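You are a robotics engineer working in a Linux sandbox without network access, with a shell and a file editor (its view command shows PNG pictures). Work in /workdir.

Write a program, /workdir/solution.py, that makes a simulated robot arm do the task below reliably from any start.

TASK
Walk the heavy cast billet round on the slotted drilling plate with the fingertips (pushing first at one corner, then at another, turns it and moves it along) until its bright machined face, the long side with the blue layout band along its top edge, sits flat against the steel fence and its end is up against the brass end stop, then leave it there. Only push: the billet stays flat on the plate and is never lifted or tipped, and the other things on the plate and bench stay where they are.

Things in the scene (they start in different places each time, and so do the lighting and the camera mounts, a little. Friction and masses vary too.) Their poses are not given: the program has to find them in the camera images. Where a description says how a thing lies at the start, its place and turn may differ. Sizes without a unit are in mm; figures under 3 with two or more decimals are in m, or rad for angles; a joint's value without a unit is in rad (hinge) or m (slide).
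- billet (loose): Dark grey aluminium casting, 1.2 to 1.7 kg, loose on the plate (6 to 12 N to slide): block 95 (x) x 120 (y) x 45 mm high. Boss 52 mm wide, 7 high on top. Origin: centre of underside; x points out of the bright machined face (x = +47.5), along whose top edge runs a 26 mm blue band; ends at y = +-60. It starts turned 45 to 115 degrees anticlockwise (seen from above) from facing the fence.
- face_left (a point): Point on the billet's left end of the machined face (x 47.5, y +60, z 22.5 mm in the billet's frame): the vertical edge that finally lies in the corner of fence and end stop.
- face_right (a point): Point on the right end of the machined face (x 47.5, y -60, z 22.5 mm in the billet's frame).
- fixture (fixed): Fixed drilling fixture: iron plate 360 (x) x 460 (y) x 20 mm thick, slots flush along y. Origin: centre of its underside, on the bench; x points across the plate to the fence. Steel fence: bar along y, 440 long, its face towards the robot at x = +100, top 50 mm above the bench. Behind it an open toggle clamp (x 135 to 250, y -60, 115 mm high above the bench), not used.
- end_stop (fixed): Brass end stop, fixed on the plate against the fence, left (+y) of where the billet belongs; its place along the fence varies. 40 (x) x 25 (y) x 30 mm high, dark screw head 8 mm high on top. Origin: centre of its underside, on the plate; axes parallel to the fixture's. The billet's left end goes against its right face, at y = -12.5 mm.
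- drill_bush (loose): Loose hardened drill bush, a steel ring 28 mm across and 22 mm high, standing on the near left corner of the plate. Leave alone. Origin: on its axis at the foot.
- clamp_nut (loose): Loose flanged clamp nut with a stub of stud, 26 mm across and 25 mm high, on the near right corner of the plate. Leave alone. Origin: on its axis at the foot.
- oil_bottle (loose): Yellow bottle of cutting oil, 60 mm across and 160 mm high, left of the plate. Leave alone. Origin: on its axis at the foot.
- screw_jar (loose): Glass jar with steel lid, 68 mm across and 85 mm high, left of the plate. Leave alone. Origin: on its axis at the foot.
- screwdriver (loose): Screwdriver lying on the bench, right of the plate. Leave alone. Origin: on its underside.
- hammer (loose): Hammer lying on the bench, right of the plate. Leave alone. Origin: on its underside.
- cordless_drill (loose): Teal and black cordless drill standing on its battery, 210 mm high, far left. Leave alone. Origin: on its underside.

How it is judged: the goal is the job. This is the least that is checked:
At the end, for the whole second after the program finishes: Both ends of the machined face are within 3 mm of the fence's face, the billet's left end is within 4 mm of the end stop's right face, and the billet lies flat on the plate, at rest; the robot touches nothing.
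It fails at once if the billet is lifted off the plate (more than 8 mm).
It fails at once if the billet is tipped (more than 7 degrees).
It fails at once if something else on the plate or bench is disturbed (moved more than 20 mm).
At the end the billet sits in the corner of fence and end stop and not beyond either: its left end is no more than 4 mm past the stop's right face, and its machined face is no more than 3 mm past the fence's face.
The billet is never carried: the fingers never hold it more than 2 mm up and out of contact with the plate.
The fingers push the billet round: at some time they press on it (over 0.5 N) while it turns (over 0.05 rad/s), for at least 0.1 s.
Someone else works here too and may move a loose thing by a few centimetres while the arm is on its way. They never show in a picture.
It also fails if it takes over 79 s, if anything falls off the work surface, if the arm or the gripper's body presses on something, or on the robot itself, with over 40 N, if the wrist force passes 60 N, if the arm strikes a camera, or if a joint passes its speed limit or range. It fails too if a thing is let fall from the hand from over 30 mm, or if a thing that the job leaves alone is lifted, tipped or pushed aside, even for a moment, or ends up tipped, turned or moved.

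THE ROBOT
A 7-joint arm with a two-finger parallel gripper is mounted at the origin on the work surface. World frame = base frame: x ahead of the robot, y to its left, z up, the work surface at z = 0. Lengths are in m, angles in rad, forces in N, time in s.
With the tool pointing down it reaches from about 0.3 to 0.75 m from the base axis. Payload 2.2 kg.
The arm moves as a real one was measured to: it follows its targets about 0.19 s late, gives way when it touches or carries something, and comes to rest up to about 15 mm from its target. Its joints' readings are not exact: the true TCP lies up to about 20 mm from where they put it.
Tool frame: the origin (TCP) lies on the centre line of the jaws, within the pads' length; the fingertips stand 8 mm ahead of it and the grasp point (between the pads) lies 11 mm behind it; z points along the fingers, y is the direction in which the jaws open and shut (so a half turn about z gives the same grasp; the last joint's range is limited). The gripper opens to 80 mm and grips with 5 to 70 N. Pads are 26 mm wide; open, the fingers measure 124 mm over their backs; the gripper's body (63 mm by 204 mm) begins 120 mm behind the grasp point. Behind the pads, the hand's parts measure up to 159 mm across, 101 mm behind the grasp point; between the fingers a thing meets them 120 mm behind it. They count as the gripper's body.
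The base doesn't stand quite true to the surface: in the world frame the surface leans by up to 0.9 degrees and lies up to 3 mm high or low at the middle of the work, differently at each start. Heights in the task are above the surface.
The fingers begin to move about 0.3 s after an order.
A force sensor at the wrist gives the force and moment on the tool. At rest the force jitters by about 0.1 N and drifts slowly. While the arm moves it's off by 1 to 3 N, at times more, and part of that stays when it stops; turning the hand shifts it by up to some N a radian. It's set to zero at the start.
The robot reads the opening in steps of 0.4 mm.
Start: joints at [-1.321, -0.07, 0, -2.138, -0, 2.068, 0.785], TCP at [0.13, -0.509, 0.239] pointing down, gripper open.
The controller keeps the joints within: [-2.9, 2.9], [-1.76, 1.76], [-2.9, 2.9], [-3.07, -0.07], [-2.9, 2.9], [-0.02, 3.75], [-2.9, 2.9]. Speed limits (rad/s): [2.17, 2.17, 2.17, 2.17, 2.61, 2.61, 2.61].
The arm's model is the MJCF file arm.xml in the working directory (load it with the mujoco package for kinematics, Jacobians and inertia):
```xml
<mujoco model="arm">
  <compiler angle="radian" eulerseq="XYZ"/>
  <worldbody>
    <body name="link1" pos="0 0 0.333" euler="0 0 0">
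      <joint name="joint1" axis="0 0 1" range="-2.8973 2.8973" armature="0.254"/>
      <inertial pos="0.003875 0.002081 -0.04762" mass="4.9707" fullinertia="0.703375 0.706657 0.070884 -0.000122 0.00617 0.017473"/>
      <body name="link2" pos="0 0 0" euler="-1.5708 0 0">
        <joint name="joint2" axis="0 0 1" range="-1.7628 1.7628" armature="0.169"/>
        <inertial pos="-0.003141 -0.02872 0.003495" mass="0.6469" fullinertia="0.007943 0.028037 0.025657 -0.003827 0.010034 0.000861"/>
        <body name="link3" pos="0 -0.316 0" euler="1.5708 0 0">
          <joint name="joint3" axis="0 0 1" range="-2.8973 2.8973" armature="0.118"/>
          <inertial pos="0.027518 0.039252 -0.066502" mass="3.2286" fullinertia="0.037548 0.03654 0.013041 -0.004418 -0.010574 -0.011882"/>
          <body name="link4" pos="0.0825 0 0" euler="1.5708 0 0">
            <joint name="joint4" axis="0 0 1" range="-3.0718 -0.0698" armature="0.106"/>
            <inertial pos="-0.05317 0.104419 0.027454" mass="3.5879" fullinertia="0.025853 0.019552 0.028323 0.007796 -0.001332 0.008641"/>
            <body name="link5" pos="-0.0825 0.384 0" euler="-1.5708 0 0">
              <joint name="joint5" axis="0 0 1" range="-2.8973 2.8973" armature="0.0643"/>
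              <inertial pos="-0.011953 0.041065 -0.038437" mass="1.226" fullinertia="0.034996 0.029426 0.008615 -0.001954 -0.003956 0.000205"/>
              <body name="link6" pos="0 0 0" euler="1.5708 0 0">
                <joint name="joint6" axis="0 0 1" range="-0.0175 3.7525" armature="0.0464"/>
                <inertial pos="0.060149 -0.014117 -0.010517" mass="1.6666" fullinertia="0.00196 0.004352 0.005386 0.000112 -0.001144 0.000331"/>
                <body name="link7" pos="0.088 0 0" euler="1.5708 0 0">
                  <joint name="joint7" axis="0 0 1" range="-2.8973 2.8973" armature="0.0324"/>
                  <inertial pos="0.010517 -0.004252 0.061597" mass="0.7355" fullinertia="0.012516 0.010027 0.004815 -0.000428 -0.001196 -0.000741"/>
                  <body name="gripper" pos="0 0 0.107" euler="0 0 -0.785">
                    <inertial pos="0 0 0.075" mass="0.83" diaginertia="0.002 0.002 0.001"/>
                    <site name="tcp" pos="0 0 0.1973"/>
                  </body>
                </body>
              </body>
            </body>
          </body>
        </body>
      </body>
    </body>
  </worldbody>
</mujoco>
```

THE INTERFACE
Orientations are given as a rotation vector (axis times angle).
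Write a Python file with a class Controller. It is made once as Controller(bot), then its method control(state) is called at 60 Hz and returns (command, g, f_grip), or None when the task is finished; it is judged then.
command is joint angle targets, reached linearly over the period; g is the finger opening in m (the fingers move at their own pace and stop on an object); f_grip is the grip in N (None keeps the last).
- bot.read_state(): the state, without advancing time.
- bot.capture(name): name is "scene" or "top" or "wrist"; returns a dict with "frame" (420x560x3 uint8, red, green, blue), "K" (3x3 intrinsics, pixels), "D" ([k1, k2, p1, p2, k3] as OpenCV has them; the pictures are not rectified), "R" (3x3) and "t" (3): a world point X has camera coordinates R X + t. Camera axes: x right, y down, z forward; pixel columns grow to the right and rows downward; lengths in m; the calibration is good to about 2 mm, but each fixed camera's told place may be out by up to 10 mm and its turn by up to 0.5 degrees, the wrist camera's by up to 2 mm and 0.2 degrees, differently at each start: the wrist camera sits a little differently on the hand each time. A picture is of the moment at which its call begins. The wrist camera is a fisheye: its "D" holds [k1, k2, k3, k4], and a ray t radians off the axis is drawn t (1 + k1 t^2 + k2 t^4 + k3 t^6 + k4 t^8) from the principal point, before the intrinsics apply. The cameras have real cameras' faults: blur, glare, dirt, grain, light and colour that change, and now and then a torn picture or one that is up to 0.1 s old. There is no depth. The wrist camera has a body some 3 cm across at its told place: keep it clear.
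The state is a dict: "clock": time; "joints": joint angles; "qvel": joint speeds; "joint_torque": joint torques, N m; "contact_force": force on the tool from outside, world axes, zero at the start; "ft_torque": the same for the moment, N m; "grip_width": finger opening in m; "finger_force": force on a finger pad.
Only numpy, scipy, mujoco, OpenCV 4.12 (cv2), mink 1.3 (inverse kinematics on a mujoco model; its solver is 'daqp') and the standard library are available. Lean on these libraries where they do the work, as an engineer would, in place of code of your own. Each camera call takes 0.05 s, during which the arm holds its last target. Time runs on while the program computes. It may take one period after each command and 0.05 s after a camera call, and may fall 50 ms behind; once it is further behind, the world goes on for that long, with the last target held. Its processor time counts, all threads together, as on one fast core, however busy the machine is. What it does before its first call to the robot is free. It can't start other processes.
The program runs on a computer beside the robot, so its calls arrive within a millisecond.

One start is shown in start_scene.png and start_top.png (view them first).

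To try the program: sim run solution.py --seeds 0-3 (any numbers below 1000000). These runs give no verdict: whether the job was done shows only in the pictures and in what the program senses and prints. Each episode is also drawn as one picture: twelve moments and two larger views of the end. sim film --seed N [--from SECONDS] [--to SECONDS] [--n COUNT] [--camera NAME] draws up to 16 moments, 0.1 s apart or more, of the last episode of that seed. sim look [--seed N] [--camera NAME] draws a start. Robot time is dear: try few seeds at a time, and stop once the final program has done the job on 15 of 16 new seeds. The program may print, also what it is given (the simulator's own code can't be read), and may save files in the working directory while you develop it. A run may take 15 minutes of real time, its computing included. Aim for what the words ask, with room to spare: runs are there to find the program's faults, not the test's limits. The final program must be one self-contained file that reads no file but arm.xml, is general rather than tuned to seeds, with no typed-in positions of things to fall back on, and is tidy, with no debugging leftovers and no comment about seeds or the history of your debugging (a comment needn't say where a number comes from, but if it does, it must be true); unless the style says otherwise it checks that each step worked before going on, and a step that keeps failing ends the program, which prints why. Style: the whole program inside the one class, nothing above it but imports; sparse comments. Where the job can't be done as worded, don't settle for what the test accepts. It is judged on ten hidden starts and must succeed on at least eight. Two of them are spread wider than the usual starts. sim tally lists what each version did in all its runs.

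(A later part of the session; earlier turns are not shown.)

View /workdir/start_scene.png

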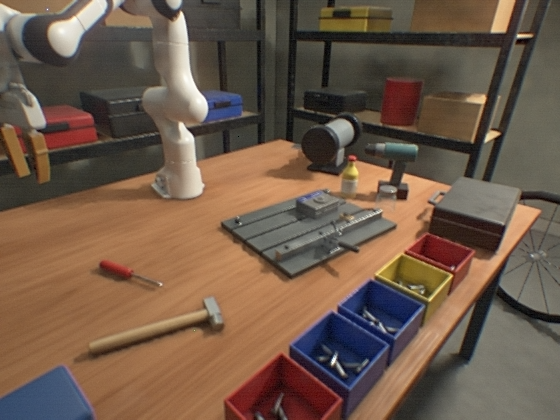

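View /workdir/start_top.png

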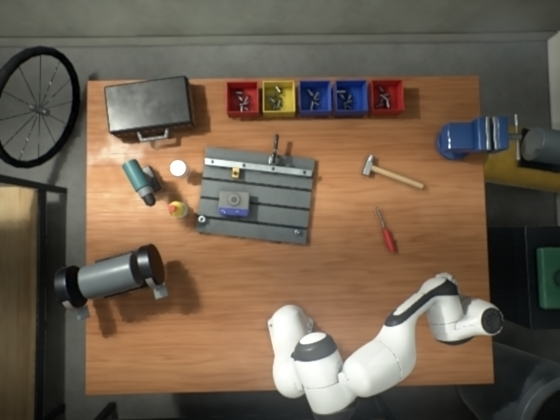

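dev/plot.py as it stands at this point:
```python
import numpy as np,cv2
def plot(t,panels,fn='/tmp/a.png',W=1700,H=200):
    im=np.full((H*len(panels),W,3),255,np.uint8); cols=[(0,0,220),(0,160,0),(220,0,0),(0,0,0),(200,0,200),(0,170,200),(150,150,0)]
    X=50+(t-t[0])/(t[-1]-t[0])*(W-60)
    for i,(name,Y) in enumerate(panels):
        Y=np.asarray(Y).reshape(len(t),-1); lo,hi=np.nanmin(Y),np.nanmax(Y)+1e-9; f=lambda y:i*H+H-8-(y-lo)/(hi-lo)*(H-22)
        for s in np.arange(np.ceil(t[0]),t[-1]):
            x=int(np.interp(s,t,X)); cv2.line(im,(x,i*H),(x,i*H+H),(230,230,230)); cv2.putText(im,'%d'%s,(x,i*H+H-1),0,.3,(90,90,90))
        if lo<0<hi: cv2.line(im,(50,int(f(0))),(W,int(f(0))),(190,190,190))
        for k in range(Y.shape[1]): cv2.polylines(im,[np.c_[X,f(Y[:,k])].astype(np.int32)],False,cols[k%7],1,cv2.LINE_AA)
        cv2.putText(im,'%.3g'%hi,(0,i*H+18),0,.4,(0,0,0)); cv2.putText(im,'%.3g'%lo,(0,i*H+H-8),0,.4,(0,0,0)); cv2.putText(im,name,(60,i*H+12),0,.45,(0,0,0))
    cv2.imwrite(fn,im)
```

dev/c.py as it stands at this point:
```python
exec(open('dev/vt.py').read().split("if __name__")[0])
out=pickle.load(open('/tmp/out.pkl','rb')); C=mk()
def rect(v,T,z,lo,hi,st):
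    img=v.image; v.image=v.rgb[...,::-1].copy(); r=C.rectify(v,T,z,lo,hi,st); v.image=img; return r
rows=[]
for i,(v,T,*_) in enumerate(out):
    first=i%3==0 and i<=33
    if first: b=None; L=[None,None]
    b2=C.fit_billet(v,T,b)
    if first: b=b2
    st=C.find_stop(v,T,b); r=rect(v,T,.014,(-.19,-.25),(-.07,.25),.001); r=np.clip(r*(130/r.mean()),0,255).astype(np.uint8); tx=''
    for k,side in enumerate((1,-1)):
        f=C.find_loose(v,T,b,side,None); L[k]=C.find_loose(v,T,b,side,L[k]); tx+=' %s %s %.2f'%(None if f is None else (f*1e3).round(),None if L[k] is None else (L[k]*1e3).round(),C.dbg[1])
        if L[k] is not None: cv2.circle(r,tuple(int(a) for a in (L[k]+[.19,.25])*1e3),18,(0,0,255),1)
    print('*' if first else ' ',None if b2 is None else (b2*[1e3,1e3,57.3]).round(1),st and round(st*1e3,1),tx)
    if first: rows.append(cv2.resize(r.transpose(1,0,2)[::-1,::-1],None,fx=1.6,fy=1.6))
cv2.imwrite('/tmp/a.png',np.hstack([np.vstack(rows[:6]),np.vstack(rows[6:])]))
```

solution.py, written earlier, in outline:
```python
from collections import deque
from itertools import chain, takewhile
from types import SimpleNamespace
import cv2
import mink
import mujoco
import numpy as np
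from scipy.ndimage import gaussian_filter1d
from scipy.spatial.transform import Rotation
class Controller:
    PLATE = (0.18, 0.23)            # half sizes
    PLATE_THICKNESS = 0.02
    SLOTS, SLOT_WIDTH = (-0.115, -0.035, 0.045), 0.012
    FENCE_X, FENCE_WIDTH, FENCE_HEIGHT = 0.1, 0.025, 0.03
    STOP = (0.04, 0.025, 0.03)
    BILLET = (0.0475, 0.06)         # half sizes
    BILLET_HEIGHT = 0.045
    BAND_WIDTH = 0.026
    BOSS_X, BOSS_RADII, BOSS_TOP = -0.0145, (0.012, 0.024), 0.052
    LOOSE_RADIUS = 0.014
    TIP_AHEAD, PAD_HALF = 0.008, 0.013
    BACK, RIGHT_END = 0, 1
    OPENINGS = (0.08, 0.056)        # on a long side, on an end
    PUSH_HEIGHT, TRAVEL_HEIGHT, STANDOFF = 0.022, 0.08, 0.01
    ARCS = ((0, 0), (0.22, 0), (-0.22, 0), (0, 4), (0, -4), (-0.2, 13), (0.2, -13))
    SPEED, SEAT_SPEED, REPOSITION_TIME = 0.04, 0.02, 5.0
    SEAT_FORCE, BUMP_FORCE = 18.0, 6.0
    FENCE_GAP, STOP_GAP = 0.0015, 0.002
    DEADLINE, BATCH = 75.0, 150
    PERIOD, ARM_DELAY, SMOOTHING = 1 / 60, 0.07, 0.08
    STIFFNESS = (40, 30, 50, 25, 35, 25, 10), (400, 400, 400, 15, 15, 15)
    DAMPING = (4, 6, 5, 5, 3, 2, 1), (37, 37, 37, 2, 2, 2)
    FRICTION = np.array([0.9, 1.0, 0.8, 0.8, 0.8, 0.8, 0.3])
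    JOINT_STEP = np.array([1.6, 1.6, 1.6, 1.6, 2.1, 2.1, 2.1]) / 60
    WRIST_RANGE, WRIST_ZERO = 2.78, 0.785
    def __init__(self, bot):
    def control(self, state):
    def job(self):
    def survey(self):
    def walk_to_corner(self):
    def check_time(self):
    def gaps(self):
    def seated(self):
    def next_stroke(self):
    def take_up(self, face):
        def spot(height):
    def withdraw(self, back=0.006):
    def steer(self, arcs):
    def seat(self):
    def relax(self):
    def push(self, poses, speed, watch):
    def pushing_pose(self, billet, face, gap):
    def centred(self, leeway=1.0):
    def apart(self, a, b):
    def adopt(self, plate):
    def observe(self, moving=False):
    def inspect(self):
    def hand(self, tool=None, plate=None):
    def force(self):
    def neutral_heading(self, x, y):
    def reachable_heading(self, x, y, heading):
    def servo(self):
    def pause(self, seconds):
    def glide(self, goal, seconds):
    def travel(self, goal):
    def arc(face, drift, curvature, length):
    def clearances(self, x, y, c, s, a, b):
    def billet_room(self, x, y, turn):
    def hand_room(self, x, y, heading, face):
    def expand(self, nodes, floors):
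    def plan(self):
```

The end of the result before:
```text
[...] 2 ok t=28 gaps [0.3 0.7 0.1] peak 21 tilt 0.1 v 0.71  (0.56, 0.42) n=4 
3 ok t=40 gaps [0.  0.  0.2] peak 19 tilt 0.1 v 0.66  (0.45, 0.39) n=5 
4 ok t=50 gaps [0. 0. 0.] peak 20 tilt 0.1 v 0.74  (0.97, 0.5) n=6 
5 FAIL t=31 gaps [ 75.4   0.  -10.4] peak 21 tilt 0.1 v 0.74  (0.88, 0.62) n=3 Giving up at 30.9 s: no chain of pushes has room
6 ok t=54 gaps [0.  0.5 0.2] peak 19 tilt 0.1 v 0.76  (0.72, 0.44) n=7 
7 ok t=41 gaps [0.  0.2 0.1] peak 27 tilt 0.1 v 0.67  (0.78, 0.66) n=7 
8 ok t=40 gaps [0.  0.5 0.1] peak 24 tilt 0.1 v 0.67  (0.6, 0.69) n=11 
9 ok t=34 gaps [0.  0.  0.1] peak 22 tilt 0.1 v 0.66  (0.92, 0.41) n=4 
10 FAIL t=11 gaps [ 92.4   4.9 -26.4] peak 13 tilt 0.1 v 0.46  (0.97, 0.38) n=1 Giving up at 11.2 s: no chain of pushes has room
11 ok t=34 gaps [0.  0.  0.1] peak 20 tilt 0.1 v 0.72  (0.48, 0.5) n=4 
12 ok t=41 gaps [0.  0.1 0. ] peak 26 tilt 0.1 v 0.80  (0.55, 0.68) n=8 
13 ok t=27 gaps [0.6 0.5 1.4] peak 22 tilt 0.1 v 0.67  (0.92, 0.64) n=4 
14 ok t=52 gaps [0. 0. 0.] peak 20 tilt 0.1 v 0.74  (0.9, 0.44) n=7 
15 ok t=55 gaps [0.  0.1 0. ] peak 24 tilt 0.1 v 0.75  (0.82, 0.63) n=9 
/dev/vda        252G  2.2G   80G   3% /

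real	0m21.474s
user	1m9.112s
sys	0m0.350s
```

```bash
cd /workdir; time sim run dev/logged.py --seeds 2-5
cat > dev/an.py <<'E'
import sys,pickle,numpy as np
sys.path[:0]=['.','dev']; from solution import Controller as C; from plot import plot
np.set_printoptions(precision=1,suppress=True,linewidth=200)
L,O,pics=pickle.load(open(sys.argv[1],'rb')); c=C.__new__(C); S=np.array([1e3,1e3,1e3,57.3]); pb=None
for o in O:
    if not o['ok']: print('%.1f'%o['t'],'UNSEEN',o['pic']); continue
    b=o['billet']; h=o['seen']; H=C.frame(h[0],h[1],h[3]); rel=C.planar(np.linalg.inv(H)@C.frame(*b)); rel[2]=(rel[2]+np.pi/4)%(np.pi/2)-np.pi/4
    if o['face'] is not None: rel[0]-=C.BILLET[o['face']%2]+.013
    d=''
    if pb is not None and o['moving']:
        D=b-pb; D[2]=C.wrap(D[2]); d='k %.1f beta %.0f'%(D[2]/np.hypot(*D[:2]),57.3*C.wrap(np.arctan2(D[1],D[0])-(h[3]+rel[2]-D[2]/2)))
    pb=b; c.billet=b; c.stop=o['stop'] or 0; v=h-o['kin']; v[3]=C.wrap(v[3])
    print('%.1f'%o['t'],'m' if o['moving'] else ' ',o['face'],b*S[1:],'rel',rel*S[1:],'z %.1f'%(h[2]*1e3),'v-k',v*S,'F',H[:3,:3].T@o['p'][:3,:3].T@o['F'],'M %.2f'%o['M'][2],d,c.gaps()*1e3 if abs(b[2])<.2 and b[0]>.04 else '')
t=np.array([l[0]['clock'] for l in L]); G=lambda k:np.array([l[0][k] for l in L]); g=np.array([l[1] for l in L]); h=np.array([l[2] for l in L])
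plot(t,[('err',np.clip((g-h)[:,:3]*1e3,-20,20)),('F',G('contact_force')),('M',G('ft_torque')),('z',np.minimum(h[:,2]*1e3,40)),('bias',np.array([l[3] for l in L])),('v',G('qvel'))])
E
```

```text
seed 2: ran (18.8 s, 0.05 s of it while the program computed)
  peaks (forces smoothed over 0.04 s; joint_speed as a share of its limit): {'wrist_N': 3.46, 'joint_speed': 0.75}
  printed:
    2.6 [ -20.7   -0.3 -146.5] [127.1 193.4 173.3] 3 [[-0.2, 13.0, 0.08]]
    10.8 [-83.   43.5 -86.3] [120.  239.7  96. ] 0 [[-0.2, 13.0, 0.1], [0.0, 4.0, 0.05]]
    Giving up at 17.2 s: the wrist camera has lost the plate or the billet
    dev/data/run_18505432928.pkl stop 95.9 [array([-140.,  198.]), array([-118., -182.])] unseen 11 of 27
seed 3: ran (16.43 s)
  peaks (forces smoothed over 0.04 s; joint_speed as a share of its limit): {'wrist_N': 18.36, 'joint_speed': 0.59}
  printed:
    2.4 [-68.3 -63.1 -66.5] [ 94.3 204.3 157.2] 0 [[-0.2, 13.0, 0.08], [0.0, 4.0, 0.03]]
    10.4 [  17.  -121.2    0.3] [ 35.7  35.2 120.4] 0 []
    Giving up at 13.6 s: the wrist camera has lost the plate or the billet
    dev/data/run_18505322522.pkl stop 59.4 [array([-140.,  194.]), array([-144., -184.])] unseen 12 of 30
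seed 4: ran (9.78 s, 0.08 s of it while the program computed)
  peaks (forces smoothed over 0.04 s; joint_speed as a share of its limit): {'wrist_N': 1.52, 'joint_speed': 0.64}
  printed:
    2.6 [-87.4 -22.  -76. ] [117.7 234.1 122.4] 0 [[-0.2, 13.0, 0.08], [0.0, 4.0, 0.07]]
    Giving up at 6.8 s: the wrist camera has lost the plate or the billet
    dev/data/run_18484598701.pkl stop 69.1 [array([-142.,  198.]), array([-118., -172.])] unseen 12 of 15
seed 5: ran (14.22 s)
  peaks (forces smoothed over 0.04 s; joint_speed as a share of its limit): {'wrist_N': 3.89, 'joint_speed': 0.55}
  printed:
    2.7 [-56.9  30.3  61.9] [187.5  81.6 -31.4] 3 [[0.0, 0.0, 0.02], [0.2, -13.0, 0.08]]
    Giving up at 11.4 s: the wrist camera has lost the plate or the billet
    dev/data/run_18498255651.pkl stop 67.5 [array([-138.,  200.]), array([-140., -186.])] unseen 12 of 27
seed 2 drawn, picture: /workdir/pics/film_17_2.png
seed 3 drawn, picture: /workdir/pics/film_17_3.png
seed 4 drawn, picture: /workdir/pics/film_17_4.png
seed 5 drawn, picture: /workdir/pics/film_17_5.png
4 run

real	0m59.811s
user	0m0.052s
sys	0m0.019s
```

```bash
cd /workdir; for f in dev/data/run_*; do echo $f; python dev/an.py $f | grep -v UNSEEN; done; cat > dev/f.py <<'E'
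import sys,glob,pickle,numpy as np,cv2,mink,mujoco
sys.path[:0]=['.','dev']; from solution import Controller
class Bot:
    def read_state(s): return s.st
    def capture(s,n): return s.c
def mk():
    C=Controller.__new__(Controller); C.bot=Bot(); C.kinematics=mink.Configuration(mujoco.MjModel.from_xml_path('arm.xml')); return C
def view(C,p):
    C.bot.c,C.bot.st=p[1],p[2]; v=C.take_view(p[0]); v.rgb=p[1]['frame']; return v
if __name__=='__main__':
  C=mk(); ims=[]
  for f in sys.argv[1:]:
    L,O,pics=pickle.load(open(f,'rb')); bad=[o for o in O if not o['ok']]
    for o in bad[:1]+bad[1:][-1:]:
        v=view(C,pics[o['pic']]); p=C.fit_plate(v,o['p0'],o['b0'],(16,7,4)); print(f,o['t'],p is None)
        im=v.rgb[...,::-1].copy(); m=C.open_pixels(v,o['p0'],o['b0']); cv2.drawContours(im,cv2.findContours(m,cv2.RETR_LIST,1)[0],-1,(0,0,255)); ims.append(im)
  ims+=[ims[0]*0]*(-len(ims)%3)
  cv2.imwrite('/tmp/b.png',np.vstack([np.hstack(ims[i:i+3]) for i in range(0,len(ims),3)]))
E
python dev/f.py dev/data/run_*
```

View /tmp/b.png

```text
dev/data/run_18484598701.pkl
2.6   None [-87.4 -22.  -76. ] rel [ 22.8 -22.9  16.1] z 202.8 v-k [ 6.8 -2.1 -7.3  0.1] F [ 0.4 -0.  -0.1] M 0.01  
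4.3   None [-87.1 -21.8 -76.1] rel [71.3 -0.5  0.6] z 79.4 v-k [ 0.6  0.2  0.4 -0.1] F [ 0.2  0.2 -0.4] M -0.00  
4.4   None [-87.  -21.7 -76. ] rel [71.3 -0.8  0.6] z 80.2 v-k [ 0.   0.2  0.  -0. ] F [ 0.1  0.1 -0.3] M -0.01  
dev/data/run_18498255651.pkl
2.7   None [-56.9  30.3  61.9] rel [ 45.9  27.6 -26.5] z 205.1 v-k [ 7.5 -0.2 -4.5  0.7] F [ 0.2 -0.5  0.2] M 0.01  
4.3   None [-57.3  29.4  61.9] rel [81.4  0.8  0.3] z 78.3 v-k [ 1.1 -3.4 -0.4 -0.1] F [ 0.1 -0.2  0.2] M 0.01  
4.4   None [-57.4  29.4  61.9] rel [80.9  0.8  0.3] z 79.0 v-k [ 0.1 -0.1  0.2  0. ] F [ 0.1 -0.1  0.2] M 0.00  
6.1   3 [-57.4  28.7  61.8] rel [ 9.3 -0.7  0. ] z 20.0 v-k [ 1.  -0.7  0.1 -0.1] F [ 0.  -0.  -0.3] M -0.00  
6.1   3 [-57.5  28.9  61.8] rel [ 8.9 -1.  -0. ] z 20.3 v-k [0.1 0.1 0.  0. ] F [-0.   0.  -0.3] M 0.00  
7.0 m 3 [-52.6  25.8  61.7] rel [ 2.4 -1.  -0.2] z 22.8 v-k [-0.2  0.3  0.  -0. ] F [-3.7  0.2  0.7] M -0.01 k -0.4 beta -4 
7.3 m 3 [-36.6  17.7  61.1] rel [ 1.1 -0.8  0.4] z 22.5 v-k [ 0.3  1.8  0.4 -0. ] F [-2.1 -0.7  1.2] M 0.06 k -0.6 beta 2 
7.7 m 3 [-28.2  13.9  53.5] rel [ 2.  -1.1 -0.1] z 22.4 v-k [0.2 1.7 0.8 0. ] F [-2.  -0.7  0.3] M 0.05 k -14.2 beta 8 
8.0 m 3 [-21.1  10.   46.8] rel [ 2.3 -1.4  0.1] z 22.4 v-k [0.1 1.2 1.1 0. ] F [-1.8 -0.3 -0.4] M 0.01 k -14.6 beta 11 
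8.3 m 3 [-14.5   6.7  40.2] rel [ 2.3 -2.2  0.1] z 22.8 v-k [0.2 2.  1.4 0. ] F [-2.3 -0.  -0.6] M 0.02 k -15.7 beta 20 
8.7 m 3 [-7.1 -1.6 33.4] rel [ 2.4 -2.3  0. ] z 23.7 v-k [0.5 1.2 1.9 0. ] F [-1.7  0.3 -1.1] M 0.02 k -10.7 beta 5 
9.1 m 3 [-1.6 -8.  26.8] rel [ 2.4 -2.5  0.1] z 24.2 v-k [0.6 1.8 2.1 0. ] F [-2.2 -0.5 -0.4] M 0.05 k -13.6 beta 11 
9.4 m 3 [  3.3 -15.6  19.9] rel [ 2.5 -2.5  0.1] z 24.6 v-k [0.7 1.6 2.5 0. ] F [-2.6  0.  -0.9] M 0.03 k -13.2 beta 9 
9.8 m 3 [  7.1 -23.6  13.3] rel [ 2.5 -2.7  0.1] z 24.9 v-k [0.7 1.7 2.7 0. ] F [-2.   0.3 -0.5] M 0.03 k -13.1 beta 9 
10.1 m 3 [  9.7 -31.4   7.2] rel [ 1.5 -2.9  0.7] z 25.1 v-k [0.7 1.1 2.9 0.1] F [-2.2 -0.4 -0.2] M 0.02 k -12.9 beta 8 
dev/data/run_18505322522.pkl
2.4   None [-68.3 -63.1 -66.5] rel [ 27.  -61.9  26.1] z 205.4 v-k [10.7 -2.7 -4.4 -0.4] F [-0.2 -0.4  0.1] M -0.01  
4.0   None [-67.4 -62.1 -66.6] rel [67.7 -0.8  0.5] z 80.2 v-k [ 1.8  0.   0.3 -0.1] F [ 0.1 -0.1 -0.1] M -0.01  
4.1   None [-67.2 -62.  -66.7] rel [67.4 -0.8  0.5] z 80.9 v-k [-0.1 -0.  -0.  -0. ] F [ 0.1 -0.1 -0.1] M 0.00  
5.8   0 [-67.1 -62.  -66.6] rel [ 9.1 -0.5  0.1] z 20.4 v-k [ 1.  -0.6  0.7 -0. ] F [-0.1  0.1 -0.1] M 0.01  
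5.8   0 [-67.2 -62.3 -66.7] rel [ 9.  -0.8  0.1] z 20.9 v-k [-0.  -0.2  0.1 -0. ] F [-0.1  0.1 -0.2] M 0.01  
6.7 m 0 [-65.4 -65.4 -62.2] rel [ 1.4 -1.2 -0.1] z 22.7 v-k [0.2 0.8 0.1 0. ] F [-3.1  0.9  0.8] M -0.08 k 21.8 beta 3 
7.0 m 0 [-62.  -77.2 -54.3] rel [ 1.  -0.2  0.2] z 22.4 v-k [0.7 0.7 0.  0. ] F [-2.7  0.9  0.9] M -0.03 k 11.2 beta -15 
7.3 m 0 [-57.8 -84.2 -48.5] rel [-1.   0.5 -1.3] z 22.0 v-k [0.7 0.5 0.  0. ] F [-3.   0.3  1.3] M -0.01 k 12.4 beta -8 
7.7 m 0 [-51.2 -94.2 -39.8] rel [0.9 0.1 0.1] z 21.8 v-k [0.9 0.5 0.1 0. ] F [-2.8  0.2  0.9] M -0.01 k 12.6 beta -12 
8.1 m 0 [ -45.4 -100.8  -33.3] rel [-0.   0.4 -0.6] z 21.8 v-k [1.  0.4 0.3 0. ] F [-2.7  0.3  0.8] M -0.02 k 12.9 beta -12 
8.4 m 0 [ -37.3 -108.   -25.5] rel [ 0.9  0.2 -0. ] z 21.8 v-k [1.  0.3 0.5 0. ] F [-2.7 -0.1  0.6] M -0.02 k 12.7 beta -13 
8.8 m 0 [ -30.6 -112.2  -19.8] rel [-0.9  0.9 -1.6] z 21.9 v-k [1.  0.3 0.7 0. ] F [-2.7  0.7 -1. ] M -0.02 k 12.5 beta -9 
9.1 m 0 [ -21.7 -116.3  -12.6] rel [-0.9  1.1 -1.6] z 22.5 v-k [1.  0.4 1.  0. ] F [-2.1  0.9 -1.1] M -0.03 k 12.7 beta -9 
9.4 m 0 [  -9.7 -119.9   -4.9] rel [1.1 0.7 0.5] z 22.9 v-k [1.1 0.3 1.2 0.1] F [-3.6  0.1 -0.7] M 0.01 k 10.9 beta -8 
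9.8 m 0 [   3.4 -122.    -2.4] rel [0.8 0.5 0.1] z 23.0 v-k [0.7 0.1 1.4 0.1] F [-3.3 -0.  -0.9] M -0.03 k 3.3 beta -6 
10.3   0 [  17.1 -121.2    0.3] rel [0.7 0.5 0.1] z 23.8 v-k [0.7 0.4 1.7 0.1] F [-2.4 -0.1 -0.5] M -0.00  
10.4   0 [  17.  -121.2    0.3] rel [0.8 0.6 0.1] z 23.7 v-k [-0.  0.  0. -0.] F [-2.4 -0.  -0.4] M 0.01  
10.9 m 0 [  21.9 -120.6    0.4] rel [-3.  -0.2  0.1] z 23.3 v-k [-0.1 -0.2 -0.4  0. ] F [-3.9 -0.2  0.5] M -0.03 k 0.4 beta 6 
dev/data/run_18505432928.pkl
2.6   None [ -20.7   -0.3 -146.5] rel [67.8 -7.8 35.9] z 205.1 v-k [ 8.3 -1.4 -5.1  0. ] F [ 0.1 -0.2  0.1] M 0.01  
5.1   None [ -20.5   -1.1 -146.4] rel [81.2  5.5 -0.4] z 82.1 v-k [ 3.9  4.1  2.8 -0.1] F [ 0.   0.3 -0.1] M 0.01  
5.2   None [ -20.5   -1.1 -146.4] rel [81.2  5.5 -0.4] z 82.1 v-k [ 0.   0.  -0.1 -0. ] F [ 0.   0.3 -0.1] M -0.01  
6.8   3 [ -20.7   -1.4 -146.4] rel [11.6  1.   0.1] z 20.5 v-k [ 1.4 -1.2  0.3 -0.1] F [ 0.  -0.2  0. ] M -0.00  
6.9   3 [ -20.7   -1.4 -146.4] rel [11.7  1.   0.1] z 20.5 v-k [ 0.   0.1 -0.   0. ] F [ 0.  -0.2  0.1] M 0.00  
7.7 m 3 [ -22.2    0.2 -144.6] rel [ 0.6 -0.8 -1.8] z 23.1 v-k [-0.4 -1.1 -0.4 -0.1] F [-3.2  0.2 -0.9] M -0.09 k 14.8 beta 10 
8.0 m 3 [ -28.2    9.9 -136. ] rel [-0.7  1.4 -0.7] z 23.2 v-k [-0.8 -0.9 -0.5 -0.1] F [-2.3  1.   0.9] M -0.02 k 13.2 beta -8 
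8.4 m 3 [ -32.9   16.9 -128.6] rel [0.1 1.1 0. ] z 23.1 v-k [-0.8 -0.6 -0.6 -0.1] F [-3.   0.9  1.1] M -0.03 k 15.2 beta -14 
8.7 m 3 [ -39.    26.  -121.7] rel [-0.1  1.5  0. ] z 23.1 v-k [-0.8  1.2 -0.3 -0. ] F [-3.1  0.8  0.5] M -0.03 k 11.0 beta -21 
9.1 m 3 [ -45.1   31.1 -115.1] rel [-0.3  1.7 -0. ] z 22.2 v-k [-0.8  0.4 -0.4 -0. ] F [-3.1  0.8  1.3] M -0.05 k 14.6 beta -12 
9.4 m 3 [ -53.5   34.8 -108.4] rel [-0.4  2.  -0.1] z 19.6 v-k [-0.8 -0.4 -0.5 -0. ] F [-2.9  0.3  1.5] M -0.07 k 12.7 beta -3 
9.8 m 3 [ -63.4   38.1 -101.7] rel [-0.5  2.  -0.1] z 19.1 v-k [-0.9 -0.7 -1.   0. ] F [-3.2  0.9 -0.4] M -0.03 k 11.2 beta -3 
10.1 m 3 [-70.8  41.  -96.3] rel [-2.1  2.4 -1.5] z 19.0 v-k [-0.9 -0.1 -1.4  0. ] F [-2.5  1.  -0.8] M -0.02 k 11.8 beta -12 
10.8   3 [-83.   43.5 -86.3] rel [-0.4  2.4 -0. ] z 19.8 v-k [-1.  -1.  -1.9  0.1] F [-0.9 -0.1 -0. ] M -0.00  
10.8   3 [-83.   43.5 -86.3] rel [-0.4  2.4  0. ] z 19.8 v-k [ 0.   0.1 -0.1  0. ] F [-0.9 -0.1 -0. ] M -0.02  
16.4   None [-83.2  41.8 -86.2] rel [65.5  2.8  0.3] z 78.4 v-k [-2.7 -6.8 -1.4  0.1] F [0.2 0.2 0. ] M -0.01  
dev/data/run_18484598701.pkl 6.05 True
dev/data/run_18484598701.pkl 6.7833 True
dev/data/run_18498255651.pkl 10.5667 True
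dev/data/run_18498255651.pkl 11.3 True
dev/data/run_18505322522.pkl 12.7667 False
dev/data/run_18505322522.pkl 13.5 False
dev/data/run_18505432928.pkl 16.4667 True
dev/data/run_18505432928.pkl 17.1333 True
```

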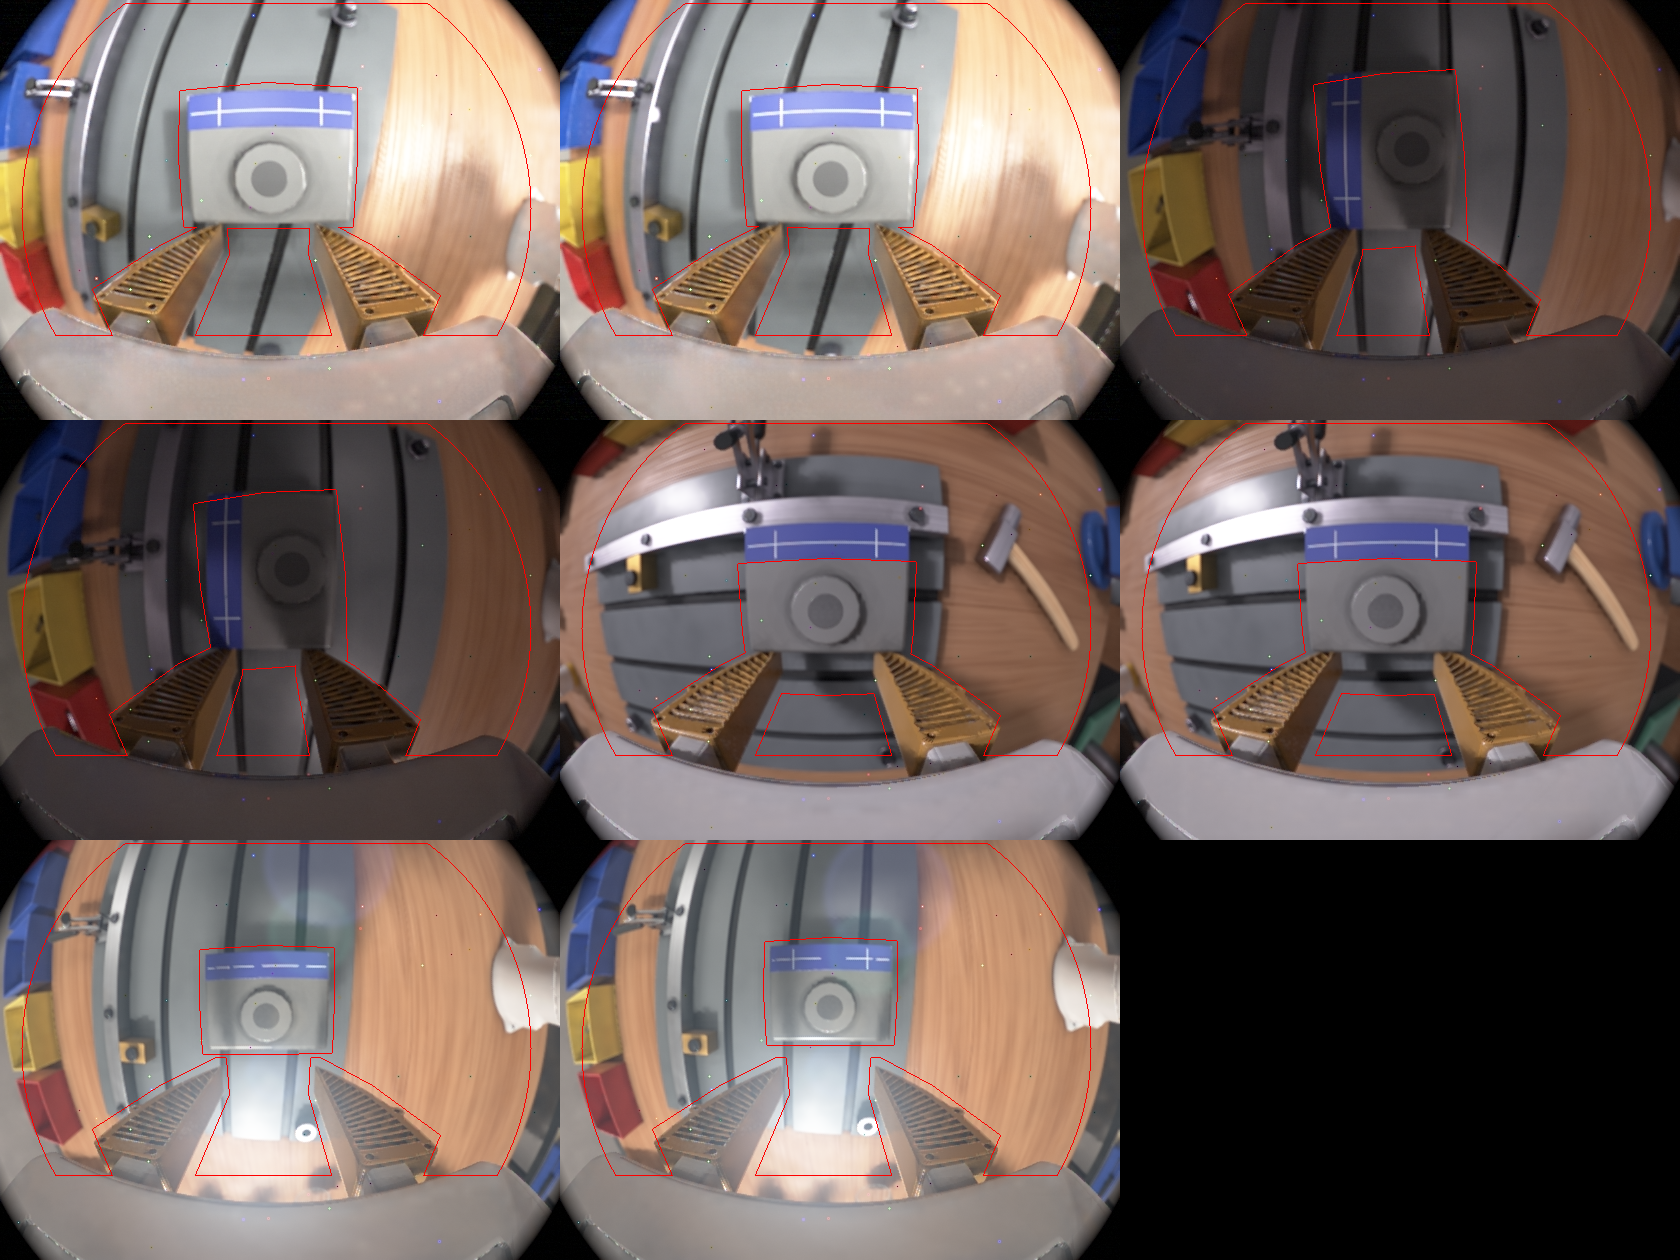

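```bash
cd /workdir; cat > dev/c.py <<'E'
import sys; sys.path.insert(0,'dev'); from f import *
out=pickle.load(open('/tmp/out.pkl','rb')); C=mk()
def rect(v,T,z,lo,hi,st):
    r=C.rectify(v,T,z,lo,hi,st)[...,0]; m=C.rectify(v,T,z,lo,hi,st,C.open_pixels(v,T)); return np.where(m,r-np.median(r[m>0]),np.nan)
B=[np.nanmean([rect(v,T,z,(.09,-.23),(.135,.23),.00025) for v,T,b,*_ in out],0).T for z in (.03,.033,.036)]
cv2.imwrite('/tmp/b.png',np.clip(np.vstack(B)*150+170,0,255).astype(np.uint8))
p=B[1][80:100].mean(0); y=np.arange(len(p))*.25-230
for c in (-190,-65,55,190):
    k=abs(y-c)<16; w=np.maximum(np.percentile(p[k],80)-p[k]-.08,0); print((w*y[k]).sum()/w.sum(),(w>w.max()/2).sum()*.25)
E
python dev/c.py 2>/dev/null
```

View /tmp/b.png

```text
-190.03666759036236 13.25
-60.448530132378146 12.0
59.52439241352391 12.5
189.14563565640876 13.0
```

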